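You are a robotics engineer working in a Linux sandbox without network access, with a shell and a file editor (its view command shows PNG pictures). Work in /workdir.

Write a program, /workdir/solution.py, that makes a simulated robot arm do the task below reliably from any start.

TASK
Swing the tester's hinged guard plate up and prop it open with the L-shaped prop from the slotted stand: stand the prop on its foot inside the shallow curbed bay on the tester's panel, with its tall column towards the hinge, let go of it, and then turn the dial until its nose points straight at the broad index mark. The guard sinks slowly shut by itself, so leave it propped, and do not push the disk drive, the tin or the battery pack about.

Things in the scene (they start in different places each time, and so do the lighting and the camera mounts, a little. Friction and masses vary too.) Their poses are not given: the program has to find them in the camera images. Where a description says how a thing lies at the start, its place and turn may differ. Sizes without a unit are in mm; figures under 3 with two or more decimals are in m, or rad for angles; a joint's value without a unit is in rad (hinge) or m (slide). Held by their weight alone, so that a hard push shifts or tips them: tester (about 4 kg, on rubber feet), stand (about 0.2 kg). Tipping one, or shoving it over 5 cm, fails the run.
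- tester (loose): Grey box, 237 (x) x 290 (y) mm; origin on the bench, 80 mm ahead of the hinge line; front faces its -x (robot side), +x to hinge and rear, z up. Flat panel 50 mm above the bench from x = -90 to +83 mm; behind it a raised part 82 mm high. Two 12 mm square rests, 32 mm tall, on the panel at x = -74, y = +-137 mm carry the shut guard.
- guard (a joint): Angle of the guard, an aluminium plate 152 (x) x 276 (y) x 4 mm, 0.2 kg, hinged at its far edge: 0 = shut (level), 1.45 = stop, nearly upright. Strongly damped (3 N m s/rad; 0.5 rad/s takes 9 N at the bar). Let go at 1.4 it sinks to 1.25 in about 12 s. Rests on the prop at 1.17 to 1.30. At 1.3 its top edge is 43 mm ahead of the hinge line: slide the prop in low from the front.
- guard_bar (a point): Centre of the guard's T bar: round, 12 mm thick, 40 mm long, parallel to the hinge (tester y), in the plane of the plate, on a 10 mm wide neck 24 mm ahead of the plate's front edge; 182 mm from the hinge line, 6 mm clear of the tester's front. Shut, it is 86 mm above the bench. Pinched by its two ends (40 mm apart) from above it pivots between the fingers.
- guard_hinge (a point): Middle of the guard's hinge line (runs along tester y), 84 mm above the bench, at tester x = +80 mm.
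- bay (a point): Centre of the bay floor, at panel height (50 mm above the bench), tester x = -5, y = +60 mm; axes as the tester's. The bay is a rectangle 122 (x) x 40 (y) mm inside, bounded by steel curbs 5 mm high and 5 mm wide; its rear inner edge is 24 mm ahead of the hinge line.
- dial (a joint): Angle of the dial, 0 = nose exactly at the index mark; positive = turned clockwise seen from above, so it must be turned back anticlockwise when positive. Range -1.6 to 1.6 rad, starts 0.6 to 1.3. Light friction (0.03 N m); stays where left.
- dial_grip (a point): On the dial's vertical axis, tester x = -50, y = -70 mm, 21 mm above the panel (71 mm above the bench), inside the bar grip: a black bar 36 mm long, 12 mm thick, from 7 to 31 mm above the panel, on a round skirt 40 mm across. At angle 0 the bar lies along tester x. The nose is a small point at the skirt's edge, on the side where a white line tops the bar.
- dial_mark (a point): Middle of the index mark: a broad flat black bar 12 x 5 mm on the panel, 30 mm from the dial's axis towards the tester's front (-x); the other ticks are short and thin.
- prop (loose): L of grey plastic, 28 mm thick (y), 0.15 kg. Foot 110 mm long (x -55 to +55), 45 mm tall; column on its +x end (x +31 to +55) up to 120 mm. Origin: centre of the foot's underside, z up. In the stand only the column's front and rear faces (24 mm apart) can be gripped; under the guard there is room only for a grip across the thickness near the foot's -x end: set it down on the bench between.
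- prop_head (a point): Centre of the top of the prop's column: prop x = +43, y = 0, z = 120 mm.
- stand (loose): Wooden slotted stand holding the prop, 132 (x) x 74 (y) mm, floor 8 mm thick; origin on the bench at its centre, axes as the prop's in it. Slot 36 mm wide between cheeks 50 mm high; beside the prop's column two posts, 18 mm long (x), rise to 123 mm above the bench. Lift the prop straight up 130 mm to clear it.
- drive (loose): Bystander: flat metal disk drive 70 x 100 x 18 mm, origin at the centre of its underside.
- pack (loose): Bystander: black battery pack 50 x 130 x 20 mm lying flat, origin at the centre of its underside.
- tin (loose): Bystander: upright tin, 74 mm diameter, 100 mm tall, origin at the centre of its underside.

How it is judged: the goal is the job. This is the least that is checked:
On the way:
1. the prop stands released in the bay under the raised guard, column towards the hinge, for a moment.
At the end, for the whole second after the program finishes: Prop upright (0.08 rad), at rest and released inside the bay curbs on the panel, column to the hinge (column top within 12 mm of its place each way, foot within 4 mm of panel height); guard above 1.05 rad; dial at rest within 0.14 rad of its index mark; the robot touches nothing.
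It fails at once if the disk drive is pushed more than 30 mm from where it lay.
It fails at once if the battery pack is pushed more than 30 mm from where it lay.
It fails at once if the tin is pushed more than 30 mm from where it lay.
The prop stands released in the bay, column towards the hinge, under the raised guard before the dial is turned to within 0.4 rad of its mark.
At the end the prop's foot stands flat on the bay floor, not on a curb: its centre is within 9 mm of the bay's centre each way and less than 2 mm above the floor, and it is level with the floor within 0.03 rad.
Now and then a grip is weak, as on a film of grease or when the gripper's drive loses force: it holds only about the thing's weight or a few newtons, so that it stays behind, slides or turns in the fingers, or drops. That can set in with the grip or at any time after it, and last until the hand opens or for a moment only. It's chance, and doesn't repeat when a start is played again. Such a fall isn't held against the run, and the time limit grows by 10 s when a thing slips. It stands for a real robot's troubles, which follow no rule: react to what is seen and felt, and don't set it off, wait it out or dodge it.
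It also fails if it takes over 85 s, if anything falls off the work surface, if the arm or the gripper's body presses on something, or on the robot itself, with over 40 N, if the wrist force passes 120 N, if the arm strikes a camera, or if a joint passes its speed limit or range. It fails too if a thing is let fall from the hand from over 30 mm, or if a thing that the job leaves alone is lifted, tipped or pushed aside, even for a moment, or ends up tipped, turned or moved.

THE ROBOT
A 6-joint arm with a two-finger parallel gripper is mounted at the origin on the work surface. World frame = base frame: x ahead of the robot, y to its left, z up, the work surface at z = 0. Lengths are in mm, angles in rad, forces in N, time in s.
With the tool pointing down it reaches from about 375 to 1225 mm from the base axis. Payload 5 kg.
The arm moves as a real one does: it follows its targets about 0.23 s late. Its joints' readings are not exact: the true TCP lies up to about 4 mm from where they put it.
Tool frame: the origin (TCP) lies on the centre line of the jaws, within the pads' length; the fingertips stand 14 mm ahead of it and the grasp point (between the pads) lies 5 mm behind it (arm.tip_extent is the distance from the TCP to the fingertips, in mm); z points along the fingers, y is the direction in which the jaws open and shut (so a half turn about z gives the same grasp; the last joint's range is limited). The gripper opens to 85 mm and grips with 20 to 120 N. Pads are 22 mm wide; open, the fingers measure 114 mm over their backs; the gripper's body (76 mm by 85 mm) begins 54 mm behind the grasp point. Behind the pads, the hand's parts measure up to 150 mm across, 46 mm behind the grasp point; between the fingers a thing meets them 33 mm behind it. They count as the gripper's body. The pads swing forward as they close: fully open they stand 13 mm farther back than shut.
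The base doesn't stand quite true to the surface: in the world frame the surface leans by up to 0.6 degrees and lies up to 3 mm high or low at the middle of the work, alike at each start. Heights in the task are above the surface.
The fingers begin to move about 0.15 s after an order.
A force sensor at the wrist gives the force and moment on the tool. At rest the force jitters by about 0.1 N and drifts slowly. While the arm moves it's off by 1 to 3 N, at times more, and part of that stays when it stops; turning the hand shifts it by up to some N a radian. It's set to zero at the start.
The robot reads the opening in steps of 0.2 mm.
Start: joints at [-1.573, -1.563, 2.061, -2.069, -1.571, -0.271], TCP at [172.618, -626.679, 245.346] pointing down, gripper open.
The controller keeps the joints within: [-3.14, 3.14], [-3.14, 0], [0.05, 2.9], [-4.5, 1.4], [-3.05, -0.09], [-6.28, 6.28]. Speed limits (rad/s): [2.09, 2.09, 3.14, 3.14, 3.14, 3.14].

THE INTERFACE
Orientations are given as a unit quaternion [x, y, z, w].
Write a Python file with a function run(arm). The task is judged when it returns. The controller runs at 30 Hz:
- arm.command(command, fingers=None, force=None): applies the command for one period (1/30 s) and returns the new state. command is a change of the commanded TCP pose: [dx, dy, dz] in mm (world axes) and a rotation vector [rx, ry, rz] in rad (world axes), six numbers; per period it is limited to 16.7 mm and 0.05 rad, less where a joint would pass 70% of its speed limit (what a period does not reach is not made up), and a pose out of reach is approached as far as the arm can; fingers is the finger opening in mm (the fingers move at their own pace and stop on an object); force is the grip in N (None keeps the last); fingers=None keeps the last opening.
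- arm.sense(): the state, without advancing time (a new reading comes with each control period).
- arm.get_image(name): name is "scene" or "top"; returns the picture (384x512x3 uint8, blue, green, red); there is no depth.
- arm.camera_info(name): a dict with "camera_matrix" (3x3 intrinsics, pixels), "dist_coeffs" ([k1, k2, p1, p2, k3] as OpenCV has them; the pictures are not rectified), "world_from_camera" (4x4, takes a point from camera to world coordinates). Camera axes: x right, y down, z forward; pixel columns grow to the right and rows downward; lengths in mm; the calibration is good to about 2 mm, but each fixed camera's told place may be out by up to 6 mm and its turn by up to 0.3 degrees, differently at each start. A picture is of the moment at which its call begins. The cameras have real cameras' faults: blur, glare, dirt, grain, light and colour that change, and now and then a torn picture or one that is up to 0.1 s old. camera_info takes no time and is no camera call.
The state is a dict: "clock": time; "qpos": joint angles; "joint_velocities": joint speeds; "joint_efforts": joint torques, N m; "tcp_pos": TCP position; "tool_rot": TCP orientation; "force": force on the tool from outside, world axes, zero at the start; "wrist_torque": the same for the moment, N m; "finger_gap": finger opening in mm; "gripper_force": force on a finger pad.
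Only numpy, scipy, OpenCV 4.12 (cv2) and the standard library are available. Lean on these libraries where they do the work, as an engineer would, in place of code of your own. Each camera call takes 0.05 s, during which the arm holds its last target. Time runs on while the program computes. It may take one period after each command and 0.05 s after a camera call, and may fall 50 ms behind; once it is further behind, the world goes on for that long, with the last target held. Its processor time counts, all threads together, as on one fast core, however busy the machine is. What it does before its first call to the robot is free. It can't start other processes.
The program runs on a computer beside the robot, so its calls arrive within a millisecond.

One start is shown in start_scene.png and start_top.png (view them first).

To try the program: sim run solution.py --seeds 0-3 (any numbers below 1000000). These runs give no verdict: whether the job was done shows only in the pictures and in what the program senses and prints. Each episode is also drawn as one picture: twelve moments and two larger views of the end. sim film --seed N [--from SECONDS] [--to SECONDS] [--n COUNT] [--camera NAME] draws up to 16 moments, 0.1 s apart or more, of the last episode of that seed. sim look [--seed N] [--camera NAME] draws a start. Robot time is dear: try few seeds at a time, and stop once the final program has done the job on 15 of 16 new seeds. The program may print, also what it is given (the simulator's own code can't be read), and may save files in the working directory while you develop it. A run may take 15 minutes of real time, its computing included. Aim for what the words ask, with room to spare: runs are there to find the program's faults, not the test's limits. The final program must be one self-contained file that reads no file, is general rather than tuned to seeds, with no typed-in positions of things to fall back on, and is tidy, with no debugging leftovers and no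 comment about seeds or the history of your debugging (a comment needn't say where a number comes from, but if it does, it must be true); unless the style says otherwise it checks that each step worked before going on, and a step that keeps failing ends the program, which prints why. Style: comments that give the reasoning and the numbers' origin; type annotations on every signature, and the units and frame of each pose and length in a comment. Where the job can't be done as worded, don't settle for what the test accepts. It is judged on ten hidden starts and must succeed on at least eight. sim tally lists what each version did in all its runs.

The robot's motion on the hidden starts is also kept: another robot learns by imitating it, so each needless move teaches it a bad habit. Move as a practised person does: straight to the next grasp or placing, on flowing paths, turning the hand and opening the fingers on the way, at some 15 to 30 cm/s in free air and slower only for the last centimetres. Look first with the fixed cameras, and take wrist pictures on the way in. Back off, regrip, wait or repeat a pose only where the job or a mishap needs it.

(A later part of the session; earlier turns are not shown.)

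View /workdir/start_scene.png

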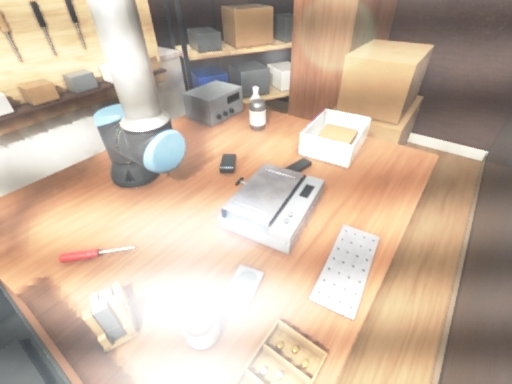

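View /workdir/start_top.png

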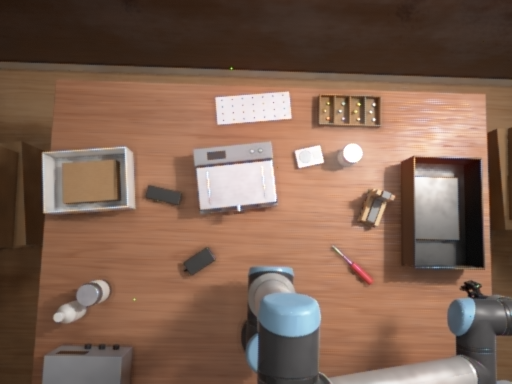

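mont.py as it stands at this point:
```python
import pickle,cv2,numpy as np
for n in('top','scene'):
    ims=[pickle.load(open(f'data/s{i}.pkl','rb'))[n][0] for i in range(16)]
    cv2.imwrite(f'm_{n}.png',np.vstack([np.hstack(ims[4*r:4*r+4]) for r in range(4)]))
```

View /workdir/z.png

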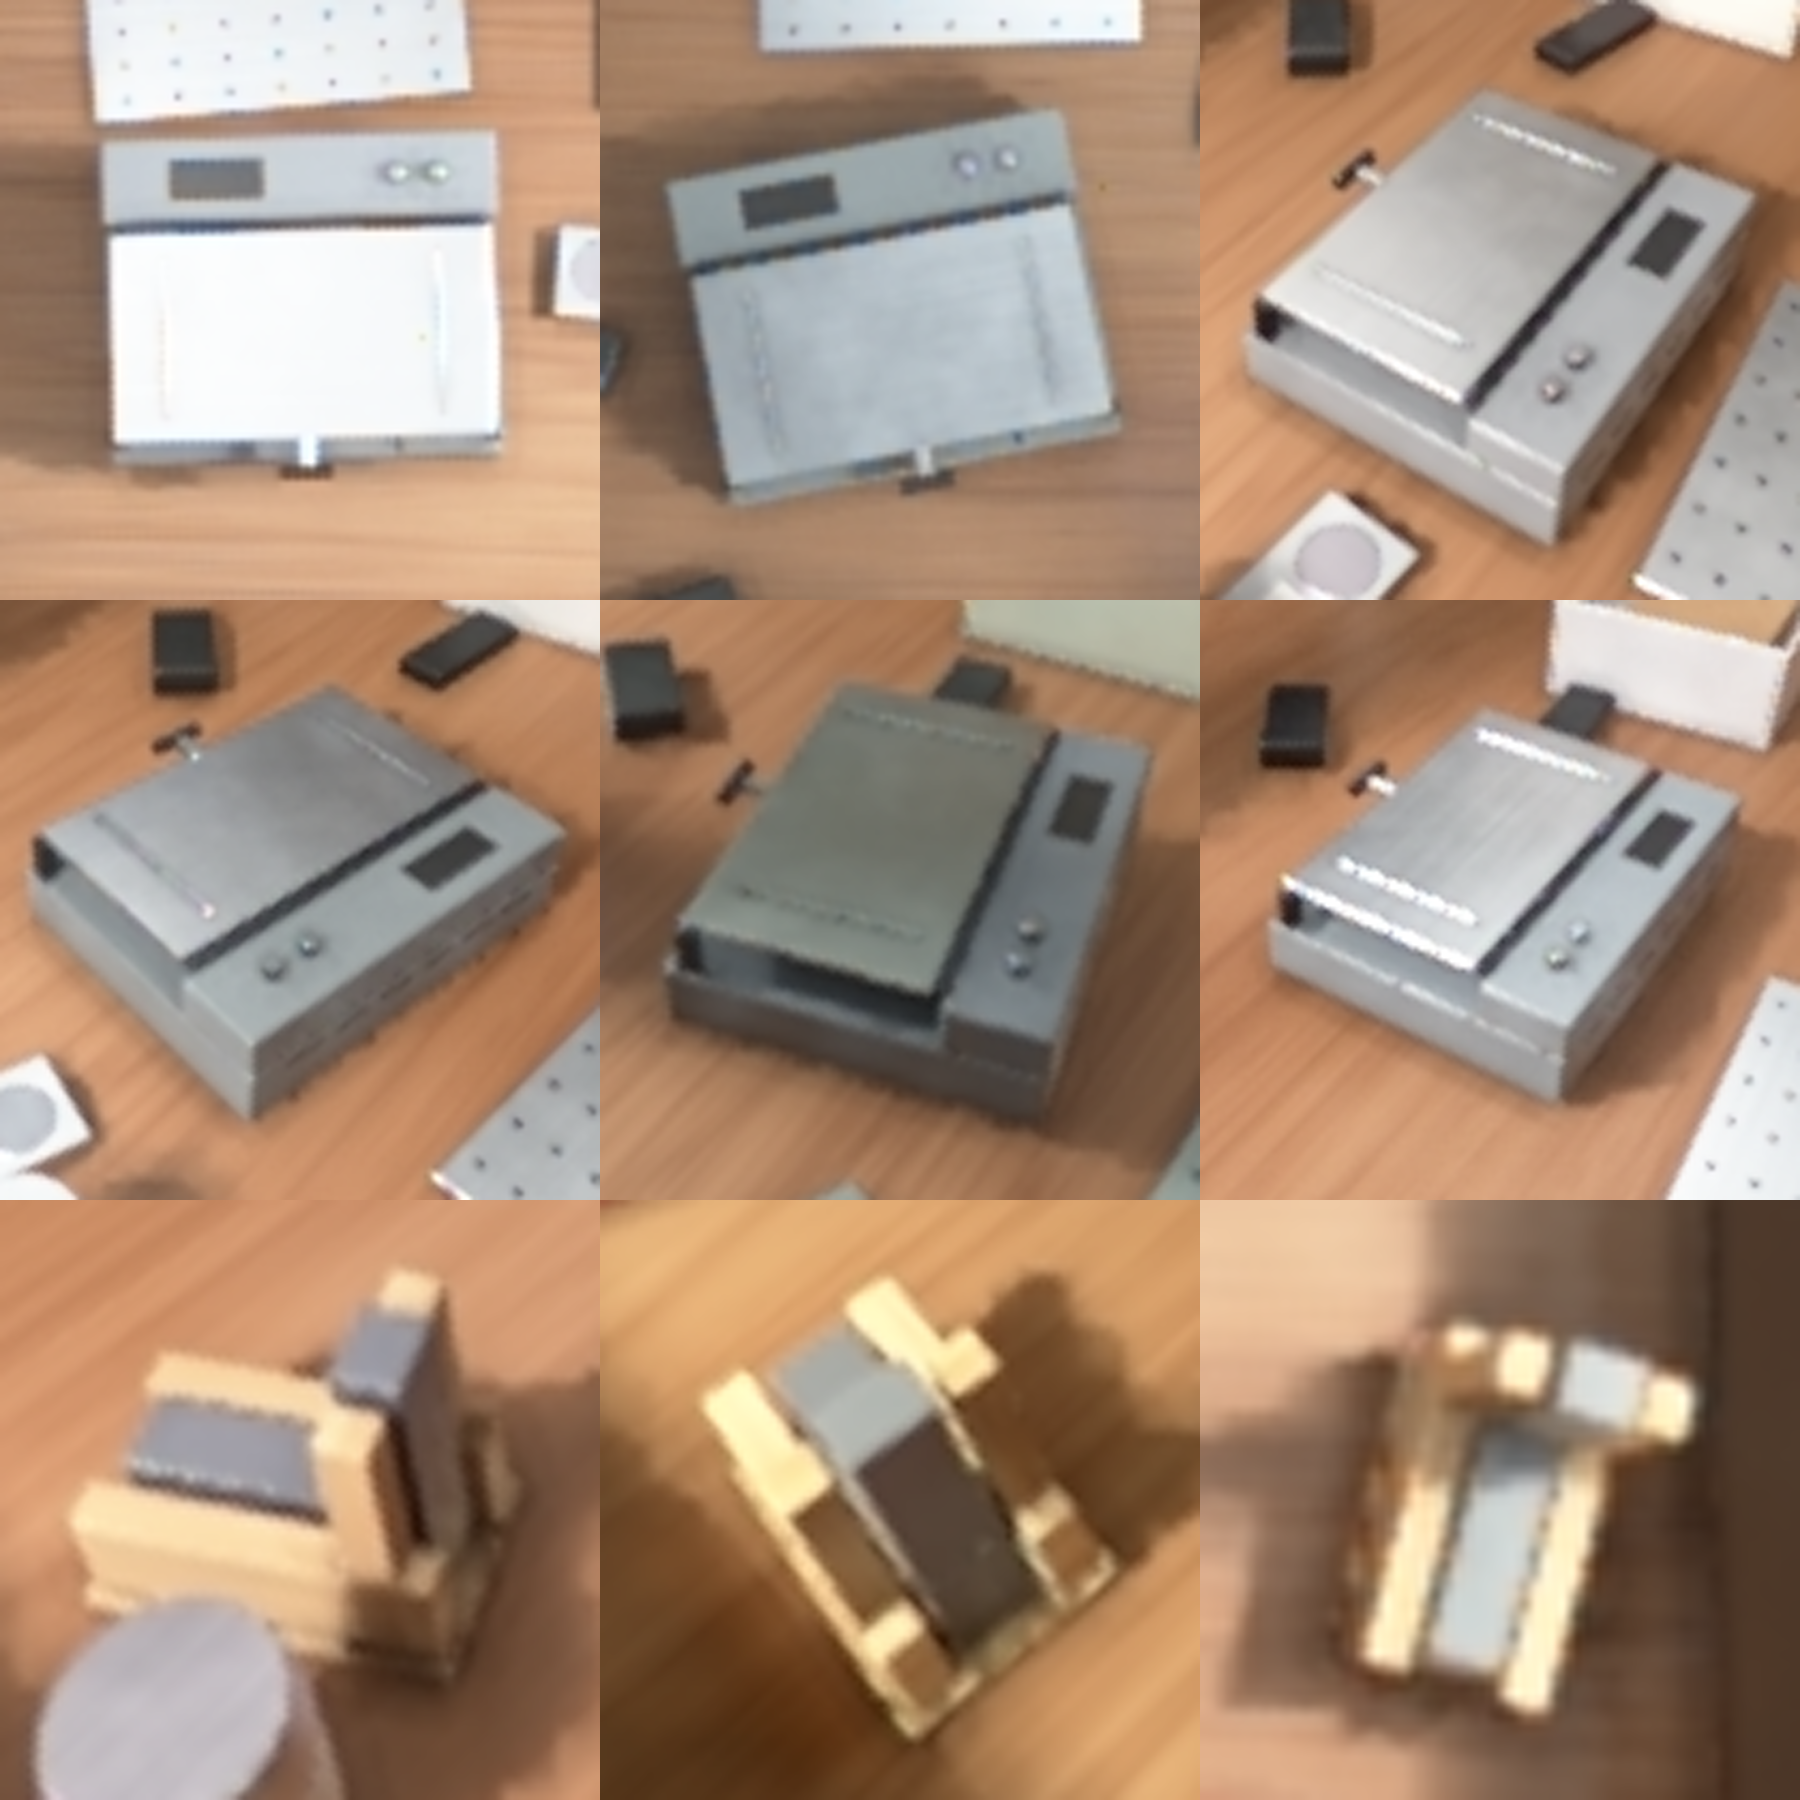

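```bash
cd /workdir; cat > p1_vision.py <<'E'
"""Prop the tester's guard open with the L-shaped prop, then zero the dial.

Order of work: lift the prop out of its stand by the column and stand it on the
bench; swing the guard up by its T bar; take the prop by its toe and stand it in
the bay; turn the dial. The prop comes out first because the open guard stays
high enough for only about ten seconds.

Things are found by fitting edge models of them to both cameras' pictures. The
cameras and the arm disagree by some millimetres, about as much as the bay
allows, so the tester's place is then corrected by what the hand feels.

Units are mm, rad, N and s. A "pose" is a 4x4 matrix that takes a point from the
thing's own frame (as the task describes it) to the world frame.
"""
from __future__ import annotations

from collections.abc import Callable, Iterator, Sequence
from dataclasses import dataclass
from typing import Any

import cv2
import numpy as np
from scipy import ndimage
from scipy.spatial.transform import Rotation

Array = np.ndarray
Vector = Sequence[float] | Array

cv2.setNumThreads(1)  # the time of all threads is charged, so more gain nothing


class StepFailed(Exception):
    """A step cannot be done; the message says why."""


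# ---------------------------------------------------------------- geometry

def shift(x: float = 0.0, y: float = 0.0, z: float = 0.0) -> Array:
    """4x4 translation, mm."""
    pose = np.eye(4)
    pose[:3, 3] = x, y, z
    return pose


def turn(x: float = 0.0, y: float = 0.0, z: float = 0.0) -> Array:
    """4x4 rotation by a rotation vector, rad."""
    pose = np.eye(4)
    pose[:3, :3] = cv2.Rodrigues(np.array([x, y, z], float))[0]
    return pose


def apply(pose: Array, points: Vector) -> Array:
    """Points (mm) taken from the pose's own frame to its parent frame."""
    return np.asarray(points, float) @ pose[:3, :3].T + pose[:3, 3]


def yaw_of(pose: Array) -> float:
    """Heading of the pose's x axis about the parent frame's z, rad."""
    return float(np.arctan2(pose[1, 0], pose[0, 0]))


def turn_between(start: Array, end: Array) -> Array:
    """Rotation vector (rad, world axes) that turns one pose into the other."""
    return Rotation.from_matrix(end[:3, :3] @ start[:3, :3].T).as_rotvec()


def nudge(pose: Array, step: Vector) -> Array:
    """Pose moved by step[:3] (mm) and turned about its origin by step[3:] (rad), world axes."""
    moved = turn(*step[3:]) @ pose
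    moved[:3, 3] = pose[:3, 3] + step[:3]
    return moved


class Model:
    """A thing made of boxes, with sample points along the edges that show.

    A box is (x0, x1, y0, y1, z0, z1, material), mm in the thing's frame.
    """

    def __init__(self, boxes: Sequence[Vector], spacing: float) -> None:
        table = np.array(boxes, float)
        self.low, self.high, self.material = table[:, 0:6:2], table[:, 1:6:2], table[:, 6]
        points, tangents = [], []
        for low, high in zip(self.low, self.high):
            for axis in range(3):
                along, u, v = np.roll(np.eye(3), -axis, axis=0)
                size = high - low
                count = round(size[axis] / spacing)
                if count == 0:
                    continue
                line = low + np.outer((np.arange(count) + 0.5) / count, along * size)
                for corner in (0 * u, u, v, u + v):
                    edge = line + corner * size
                    # The four quadrants round an edge tell a true one from a
                    # flush joint in one material, or from a buried one.
                    a, b, c, d = (self._material_at(edge + 0.2 * side)
                                  for side in (u + v, u - v, -u - v, v - u))
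                    flush = ((a == b) & (c == d)) | ((a == d) & (b == c))
                    edge = edge[~flush & (a * b * c * d == 0)]
                    points.append(edge)
                    tangents.append(np.tile(along, (len(edge), 1)))
        self.points, self.tangents = np.vstack(points), np.vstack(tangents)

    def _material_at(self, points: Array) -> Array:
        """Material at each point (mm, own frame); 0 for air."""
        inside = ((points[:, None] > self.low) & (points[:, None] < self.high)).all(2)
        return (inside * self.material).max(1)

    def hides(self, pose: Array, points: Array, eye: Array) -> Array:
        """Which points the thing hides from the eye (both mm, world)."""
        back = np.linalg.inv(pose)
        start = apply(back, points).T
        ray = apply(back, eye)[:, None] - start + 1e-6
        ray /= np.linalg.norm(ray, axis=0)
        a, b = (self.low[..., None] - start) / ray, (self.high[..., None] - start) / ray
        enter, leave = np.minimum(a, b).max(1), np.maximum(a, b).min(1)
        return (leave - np.maximum(enter, 0) > 0.3).any(0)


GREY, METAL, WOOD, BLACK = 1, 2, 3, 4
# Sizes are the task's. Those it does not give (the tester's hinge and display,
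# the width of the stand's cheeks and posts) were measured in the pictures.
PROP_BOXES = [(-55, 31, -14, 14, 0, 45, GREY), (31, 55, -14, 14, 0, 120, GREY)]
STAND_BOXES = [(-66, 66, -37, 37, 0, 8, WOOD),
               (-62, 62, 18, 33, 8, 50, WOOD), (-62, 62, -33, -18, 8, 50, WOOD),
               (34, 52, 18, 33, 50, 123, WOOD), (34, 52, -33, -18, 50, 123, WOOD)]
STAND_FLOOR = 8.0  # mm above the bench
BODY_BOXES = [(-90, 83, -145, 145, 3, 50, GREY), (83, 147, -145, 145, 3, 82, GREY),
              (-80, -68, 131, 143, 50, 82, BLACK), (-80, -68, -143, -131, 50, 82, BLACK),
              (75, 85, -140, 140, 84, 86, BLACK), (100, 130, 25, 95, 81, 82, BLACK)]
SHUT_GUARD_BOXES = [(-78, 75, -138, 138, 82, 86, METAL), (-96, -78, -5, 5, 82, 86, METAL),
                    (-107, -97, -20, 20, 83, 89, BLACK)]

PROP = Model(PROP_BOXES, 5.0)
STAND = Model(STAND_BOXES, 6.0)
LOADED_STAND = Model(STAND_BOXES + [np.add(box, (0, 0, 0, 0, STAND_FLOOR, STAND_FLOOR, 0))
                                    for box in PROP_BOXES], 6.0)
SHUT_TESTER = Model(BODY_BOXES + SHUT_GUARD_BOXES, 9.0)


# ------------------------------------------------------------------ vision

def sample(image: Array, pixels: Array) -> Array:
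    """Bilinear samples at a 2-D array of (column, row) pairs; 0 outside the image."""
    return cv2.remap(image, pixels.astype(np.float32), None, cv2.INTER_LINEAR)


class View:
    """One camera's picture, with its edges worked out."""

    def __init__(self, info: dict[str, Array], frames: Sequence[Array], bias: Vector) -> None:
        """bias: by how much the camera, as told, misplaces things (mm, world)."""
        self.matrix = np.asarray(info["camera_matrix"], float)
        self.pose = shift(*-np.asarray(bias)) @ np.asarray(info["world_from_camera"], float)
        # The median of several frames thins the grain and drops a torn one.
        stack = np.array(frames, np.float32)
        image = stack[0] if len(stack) < 3 else (
            (stack.sum(0) - stack.max(0) - stack.min(0)) / (len(stack) - 2))
        if np.any(info["dist_coeffs"]):
            image = cv2.undistort(image, self.matrix, np.asarray(info["dist_coeffs"]))
        self.image = image
        blue, green, red = cv2.split(image)
        # Grey things on wood often differ in warmth only, not in brightness.
        bright = cv2.GaussianBlur(0.25 * (blue + red) + 0.5 * green, (0, 0), 0.6)
        warm = cv2.GaussianBlur(red - blue, (0, 0), 1.0)
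        both = cv2.merge([bright, warm])
        gx, gy = (cv2.Scharr(both, -1, dx, 1 - dx, scale=1 / 32) for dx in (1, 0))
        # Doubled angles let edges of either sign, and both channels, add up.
        cos2, sin2 = gx * gx - gy * gy, 2 * gx * gy
        cos2, sin2 = cos2[..., 0] + cos2[..., 1], sin2[..., 0] + sin2[..., 1]
        power = cv2.magnitude(cos2, sin2) + 1e-6
        slope = np.sqrt(power)
        # Strength is relative to the neighbourhood, for glare and shade alike.
        usual = cv2.blur(slope, (25, 25)) + float(np.median(slope[::4, ::4]))
        gain = slope / (slope + usual) / power
        self.edges = cv2.merge([cos2 * gain, sin2 * gain, slope / usual])

    @property
    def eye(self) -> Array:
        """The camera's place, mm, world."""
        return self.pose[:3, 3]

    def project(self, points: Array) -> Array:
        """Pixels (column, row) of points (mm, world)."""
        rays = (points - self.eye) @ (self.pose[:3, :3] @ self.matrix.T)
        return rays[..., :2] / rays[..., 2:]

    def edge_response(self, pixels: Array, normals: Array) -> tuple[Array, Array]:
        """Evidence (0 to 1) and relative slope of edges with these unit normals."""
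        cos2, sin2, slope = cv2.split(sample(self.edges, pixels))
        nx, ny = normals[..., 0], normals[..., 1]
        strength = np.hypot(cos2, sin2) + 1e-6
        agree = np.maximum((cos2 * (nx * nx - ny * ny) + sin2 * 2 * nx * ny) / strength, 0) ** 2
        return strength * agree, slope * agree


Placed = tuple[Model, Array]  # a thing and its pose
ON_BENCH = (0, 1, 5)  # the freedoms of a thing that rests: x, y and yaw
CELL = 4.0  # mm; about one pixel of the top camera on the bench


def bench_grid(centre: Vector, half: Vector) -> Array:
    """Grid of points on the bench (mm, world), indexed [x, y], over centre +- half."""
    x, y = (np.arange(c - h, c + h, CELL) for c, h in zip(centre, half))
    return np.stack(np.meshgrid(x, y, [0.0], indexing="ij"), -1)[:, :, 0]


def visible_edges(view: View, model: Model, pose: Array,
                  others: Sequence[Placed]) -> tuple[Array, Array]:
    """The edge points that a camera sees (mm, own frame) and their image normals."""
    points = apply(pose, model.points)
    seen = ~np.any([m.hides(p, points, view.eye) for m, p in [(model, pose), *others]], axis=0)
    points = points[seen]
    along = view.project(points + model.tangents[seen] @ pose[:3, :3].T) - view.project(points)
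    along /= np.linalg.norm(along, axis=1, keepdims=True) + 1e-9
    return model.points[seen], along[:, ::-1] * (1, -1)


def fit(views: Sequence[View], model: Model, pose: Array, others: Sequence[Placed] = (),
        windows: Vector = (2.5, 2.0, 1.5, 1.2, 1.0, 1.0, 0.8, 0.8)) -> tuple[Array, float]:
    """Slide and turn a resting thing onto the pictures' edges; gives its pose and score.

    Each edge point is drawn to the edges within a window (pixels) across it,
    which narrows from round to round.
    """
    seen = [(view, *visible_edges(view, model, pose, others)) for view in views]
    seen = [entry for entry in seen if len(entry[1])]
    if not seen:
        return pose, 0.0
    for window in windows:
        across = np.linspace(-2.4, 2.4, 17) * window
        rows, pulls = [], []
        for view, local, normals in seen:
            points = apply(pose, local)
            pixels = view.project(points)
            evidence, slope = view.edge_response(
                pixels[:, None] + across[:, None] * normals[:, None], normals[:, None])
            near = np.exp(-0.5 * (across / window) ** 2)
            vote = slope ** 4 * near + 1e-9
            weight = (evidence * near).max(1)
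            swirl = (points - pose[:3, 3])[:, [1, 0, 2]] * (-0.01, 0.01, 0)
            motion = [((view.project(points + step) - pixels) * normals).sum(1)
                      for step in ((1, 0, 0), (0, 1, 0), swirl)]
            rows.append(np.transpose(motion) * weight[:, None])
            pulls.append(vote @ across / vote.sum(1) * weight)
        dx, dy, spin = np.linalg.lstsq(np.vstack(rows), np.concatenate(pulls), rcond=0.02)[0]
        pose = nudge(pose, (dx, dy, 0, 0, 0, 0.01 * spin))
    return pose, score(views, model, pose, others)


def score(views: Sequence[View], model: Model, pose: Array, others: Sequence[Placed] = ()) -> float:
    """Mean evidence (0 to 1) for the edges that the thing would show at this pose."""
    total, count = 0.0, 10  # the head start keeps a mere glimpse from scoring high
    for view in views:
        local, normals = visible_edges(view, model, pose, others)
        if len(local):
            total += view.edge_response(view.project(apply(pose, local))[None], normals)[0].sum()
            count += len(local)
    return float(total / count)


def search(views: Sequence[View], model: Model, rest: Array, grid: Array,
           yaws: Array, count: int) -> list[Array]:
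    """The likeliest rough poses of a thing that rests somewhere on the grid.

    rest is its pose at the world's origin with no yaw. The pictures are laid on
    the planes of its level edges, where trying every place is a sum of shifted maps.
    """
    points, tangents = apply(rest, model.points), model.tangents @ rest[:3, :3].T
    top = (np.abs(tangents[:, 2]) < 0.1) & (points[:, 2] > 10)
    top &= ~model.hides(rest, points, np.array([0, 0, 1e4]))
    pick = np.flatnonzero(top)[::max(1, top.sum() // 60)]
    points, headings = points[pick], np.arctan2(tangents[pick, 1], tangents[pick, 0]) % np.pi
    keys = [(round(z / 8) * 8, round(h, 2) % 3.14) for z, h in zip(points[:, 2], headings)]
    planes = {}
    for height in {key[0] for key in keys}:
        planes[height] = []
        for view in views:
            pixels = view.project(grid + (0, 0, height)).astype(np.float32)
            strength, doubled = cv2.cartToPolar(*cv2.split(sample(view.edges, pixels))[:2])
            nx, ny = np.cos(doubled / 2), np.sin(doubled / 2)
            gx, gy = (d[..., 0] * nx + d[..., 1] * ny for d in np.gradient(pixels, axis=(0, 1)))
            doubled = 2 * np.arctan2(gx, -gy)  # the edge's heading on the plane, doubled
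            planes[height].append((strength, np.cos(doubled), np.sin(doubled)))
    pad = int(np.linalg.norm(points[:, :2], axis=1).max() / CELL) + 2
    rows, columns = grid.shape[:2]
    found = []
    for yaw in yaws:
        maps = {}
        for height, heading in set(keys):
            c, s = float(np.cos(2 * (yaw + heading))), float(np.sin(2 * (yaw + heading)))
            # Widening by a cell allows for the yaw step and the cameras' disagreement.
            both = sum(cv2.dilate(m * np.maximum(c * cos2 + s * sin2, 0) ** 2, None)
                       for m, cos2, sin2 in planes[height])
            maps[height, heading] = cv2.copyMakeBorder(both, *[pad] * 4, cv2.BORDER_CONSTANT)
        total = np.zeros((rows, columns), np.float32)
        cells = np.rint(apply(turn(z=yaw), points)[:, :2] / CELL).astype(int) + pad
        for key, (i, j) in zip(keys, cells):
            total += maps[key][i:i + rows, j:j + columns]
        for _ in range(2):
            _, best, _, (j, i) = cv2.minMaxLoc(total)
            found.append((best, shift(*grid[i, j]) @ turn(z=yaw) @ rest))
            cv2.circle(total, (j, i), 4, 0.0, -1)
    found.sort(key=lambda entry: -entry[0])
    poses: list[Array] = []
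    for _, pose in found:
        if len(poses) < count and not any(
                np.linalg.norm((pose - other)[:3, 3]) < 12 and np.abs(pose - other)[:3, :3].max() < 0.2
                for other in poses):
            poses.append(pose)
    return poses
E
cat > tv.py <<'E'
from p1_vision import *
import pickle,time,sys
def over(v,m,p,w,size=450,oth=()):
    l,n=visible_edges(v,m,p,oth); px=v.project(apply(p,l)); al=v.project(apply(p,m.points)); c=(al.max(0)+al.min(0))/2
    w=np.ptp(al,axis=0).max()*w; s=size/w
    M=np.array([[s,0,size/2-s*c[0]],[0,s,size/2-s*c[1]]])
    im=cv2.warpAffine(v.image,M,(size,size),flags=cv2.INTER_CUBIC); im=np.clip((im-im.min())*255/np.ptp(im),0,255).astype(np.uint8)
    for q in px: cv2.circle(im,tuple(np.rint(M@[*q,1]).astype(int)),1,(0,255,0),-1)
    return im
if __name__=='__main__':
  T=[];S=[];res={}
  for i in range(16):
    d=pickle.load(open(f'data/s{i}.pkl','rb')); t0=time.time()
    vs=[View(d[n+'_info'],d[n][:4],(0,0,0)) for n in('top','scene')]
    g=bench_grid((620,0),(330,600)); t1=time.time()
    c=sorted([fit(vs,SHUT_TESTER,p) for p in search(vs,SHUT_TESTER,np.eye(4),g,np.arange(-.8,.8,.06),4)],key=lambda e:-e[1])
    tp=c[0][0]; e=[fit([v],SHUT_TESTER,fit([v],SHUT_TESTER,tp)[0]) for v in vs]; t2=time.time()
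    c2=sorted([fit(vs,LOADED_STAND,p) for p in search(vs,LOADED_STAND,np.eye(4),g,np.arange(-np.pi,np.pi,.13),10)],key=lambda e:-e[1])
    sp=c2[0][0]; e2=[fit([v],LOADED_STAND,sp) for v in vs]; t3=time.time()
    f=lambda p,s:f'({p[0,3]:.0f},{p[1,3]:.0f},{yaw_of(p):.2f}|{s:.2f})'
    df=lambda e:f'd={e[0][0][0,3]-e[1][0][0,3]:.1f},{e[0][0][1,3]-e[1][0][1,3]:.1f},{yaw_of(e[0][0])-yaw_of(e[1][0]):.3f} s={e[0][1]:.2f},{e[1][1]:.2f}'
    print(i,f(*c[0]),df(e),'|',f(*c2[0]),f(*c2[1]),df(e2),f'{t1-t0:.2f} {t2-t1:.2f} {t3-t2:.2f}')
    T+=[over(v,SHUT_TESTER,x[0],1.2) for v,x in zip(vs,e)];S+=[over(v,LOADED_STAND,x[0],1.3) for v,x in zip(vs,e2)]
    res[i]=(e,e2)
  pickle.dump(res,open('res.pkl','wb'))
  cv2.imwrite('z.png',np.vstack([np.hstack(S[4*r:4*r+4]) for r in range(2,6)]))
  cv2.imwrite('z2.png',np.vstack([np.hstack(T[4*r:4*r+4]) for r in range(3,6)]))
E
OMP_NUM_THREADS=1 python3 tv.py
```

View /workdir/z.png

View /workdir/z2.png

```text
0 (563,165,-0.24|0.52) d=0.5,-5.4,-0.008 s=0.55,0.52 | (529,-228,0.52|0.34) (529,-227,0.55|0.33) d=0.1,0.4,-0.003 s=0.34,0.33 0.04 0.18 0.31
1 (581,164,0.24|0.43) d=-9.9,12.1,-0.003 s=0.53,0.51 | (479,-401,0.00|0.27) (674,278,-1.29|0.26) d=-11.6,-2.8,0.058 s=0.30,0.35 0.02 0.17 0.31
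2 (603,231,-0.21|0.47) d=5.5,-3.5,-0.004 s=0.52,0.52 | (497,-357,-0.12|0.36) (496,-357,-0.12|0.36) d=1.9,-3.9,0.056 s=0.30,0.39 0.02 0.16 0.29
3 (618,71,0.04|0.56) d=-0.8,-5.0,-0.001 s=0.59,0.54 | (528,-382,0.36|0.30) (731,132,-1.38|0.20) d=-3.0,-7.9,-0.018 s=0.27,0.37 0.01 0.16 0.29
4 (607,105,-0.21|0.56) d=-1.1,-3.2,-0.003 s=0.56,0.55 | (589,-301,0.51|0.33) (588,-297,0.66|0.23) d=-2.1,2.2,-0.021 s=0.31,0.35 0.02 0.14 0.28
5 (524,247,-0.11|0.50) d=-0.1,4.2,-0.010 s=0.56,0.44 | (448,-267,-0.42|0.31) (446,-266,-0.43|0.30) d=-4.0,2.6,-0.011 s=0.31,0.29 0.02 0.15 0.27
6 (579,133,-0.06|0.53) d=2.0,-3.5,-0.005 s=0.56,0.51 | (521,-204,0.15|0.35) (520,-204,0.14|0.35) d=2.6,-0.3,0.019 s=0.31,0.38 0.01 0.15 0.27
7 (570,166,-0.14|0.54) d=-1.1,-5.5,0.005 s=0.57,0.52 | (459,-411,-0.26|0.35) (459,-420,-0.09|0.29) d=1.2,-5.4,0.038 s=0.29,0.41 0.02 0.17 0.29
8 (471,322,0.14|0.44) d=-11.6,3.5,0.001 s=0.52,0.48 | (487,-289,0.07|0.30) (583,387,-1.43|0.24) d=-10.9,-1.7,0.014 s=0.31,0.37 0.02 0.16 0.30
9 (520,84,0.14|0.45) d=8.6,2.8,-0.005 s=0.56,0.54 | (429,-384,-0.24|0.31) (428,-391,-0.10|0.27) d=1.3,-2.3,0.056 s=0.26,0.35 0.02 0.17 0.28
10 (577,60,-0.18|0.48) d=-8.6,-2.0,-0.002 s=0.57,0.55 | (381,-371,-0.28|0.31) (381,-379,-0.12|0.29) d=-7.1,-0.3,0.071 s=0.26,0.36 0.02 0.14 0.26
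11 (528,48,-0.23|0.32) d=-7.7,6.1,-0.001 s=0.15,0.55 | (463,-283,0.21|0.29) (862,-217,0.03|0.22) d=-8.4,2.3,-0.013 s=0.24,0.38 0.02 0.14 0.28
12 (504,178,-0.19|0.47) d=-6.6,14.3,-0.004 s=0.58,0.48 | (423,-190,0.44|0.26) (418,-188,0.49|0.26) d=-10.1,9.0,-0.007 s=0.25,0.35 0.01 0.14 0.27
13 (577,186,0.01|0.45) d=8.0,10.2,-0.000 s=0.58,0.52 | (440,-391,0.35|0.32) (450,-387,0.28|0.23) d=5.9,-0.6,0.068 s=0.23,0.42 0.02 0.14 0.27
14 (534,155,0.20|0.53) d=3.7,1.6,-0.005 s=0.59,0.52 | (417,-373,-0.89|0.30) (414,-368,-0.90|0.26) d=0.2,-0.5,-0.009 s=0.30,0.30 0.01 0.15 0.24
15 (563,194,-0.22|0.51) d=-3.1,5.5,-0.001 s=0.57,0.49 | (418,-380,-0.56|0.30) (690,212,-1.78|0.21) d=-4.5,-0.1,0.009 s=0.26,0.34 0.02 0.14 0.25
```

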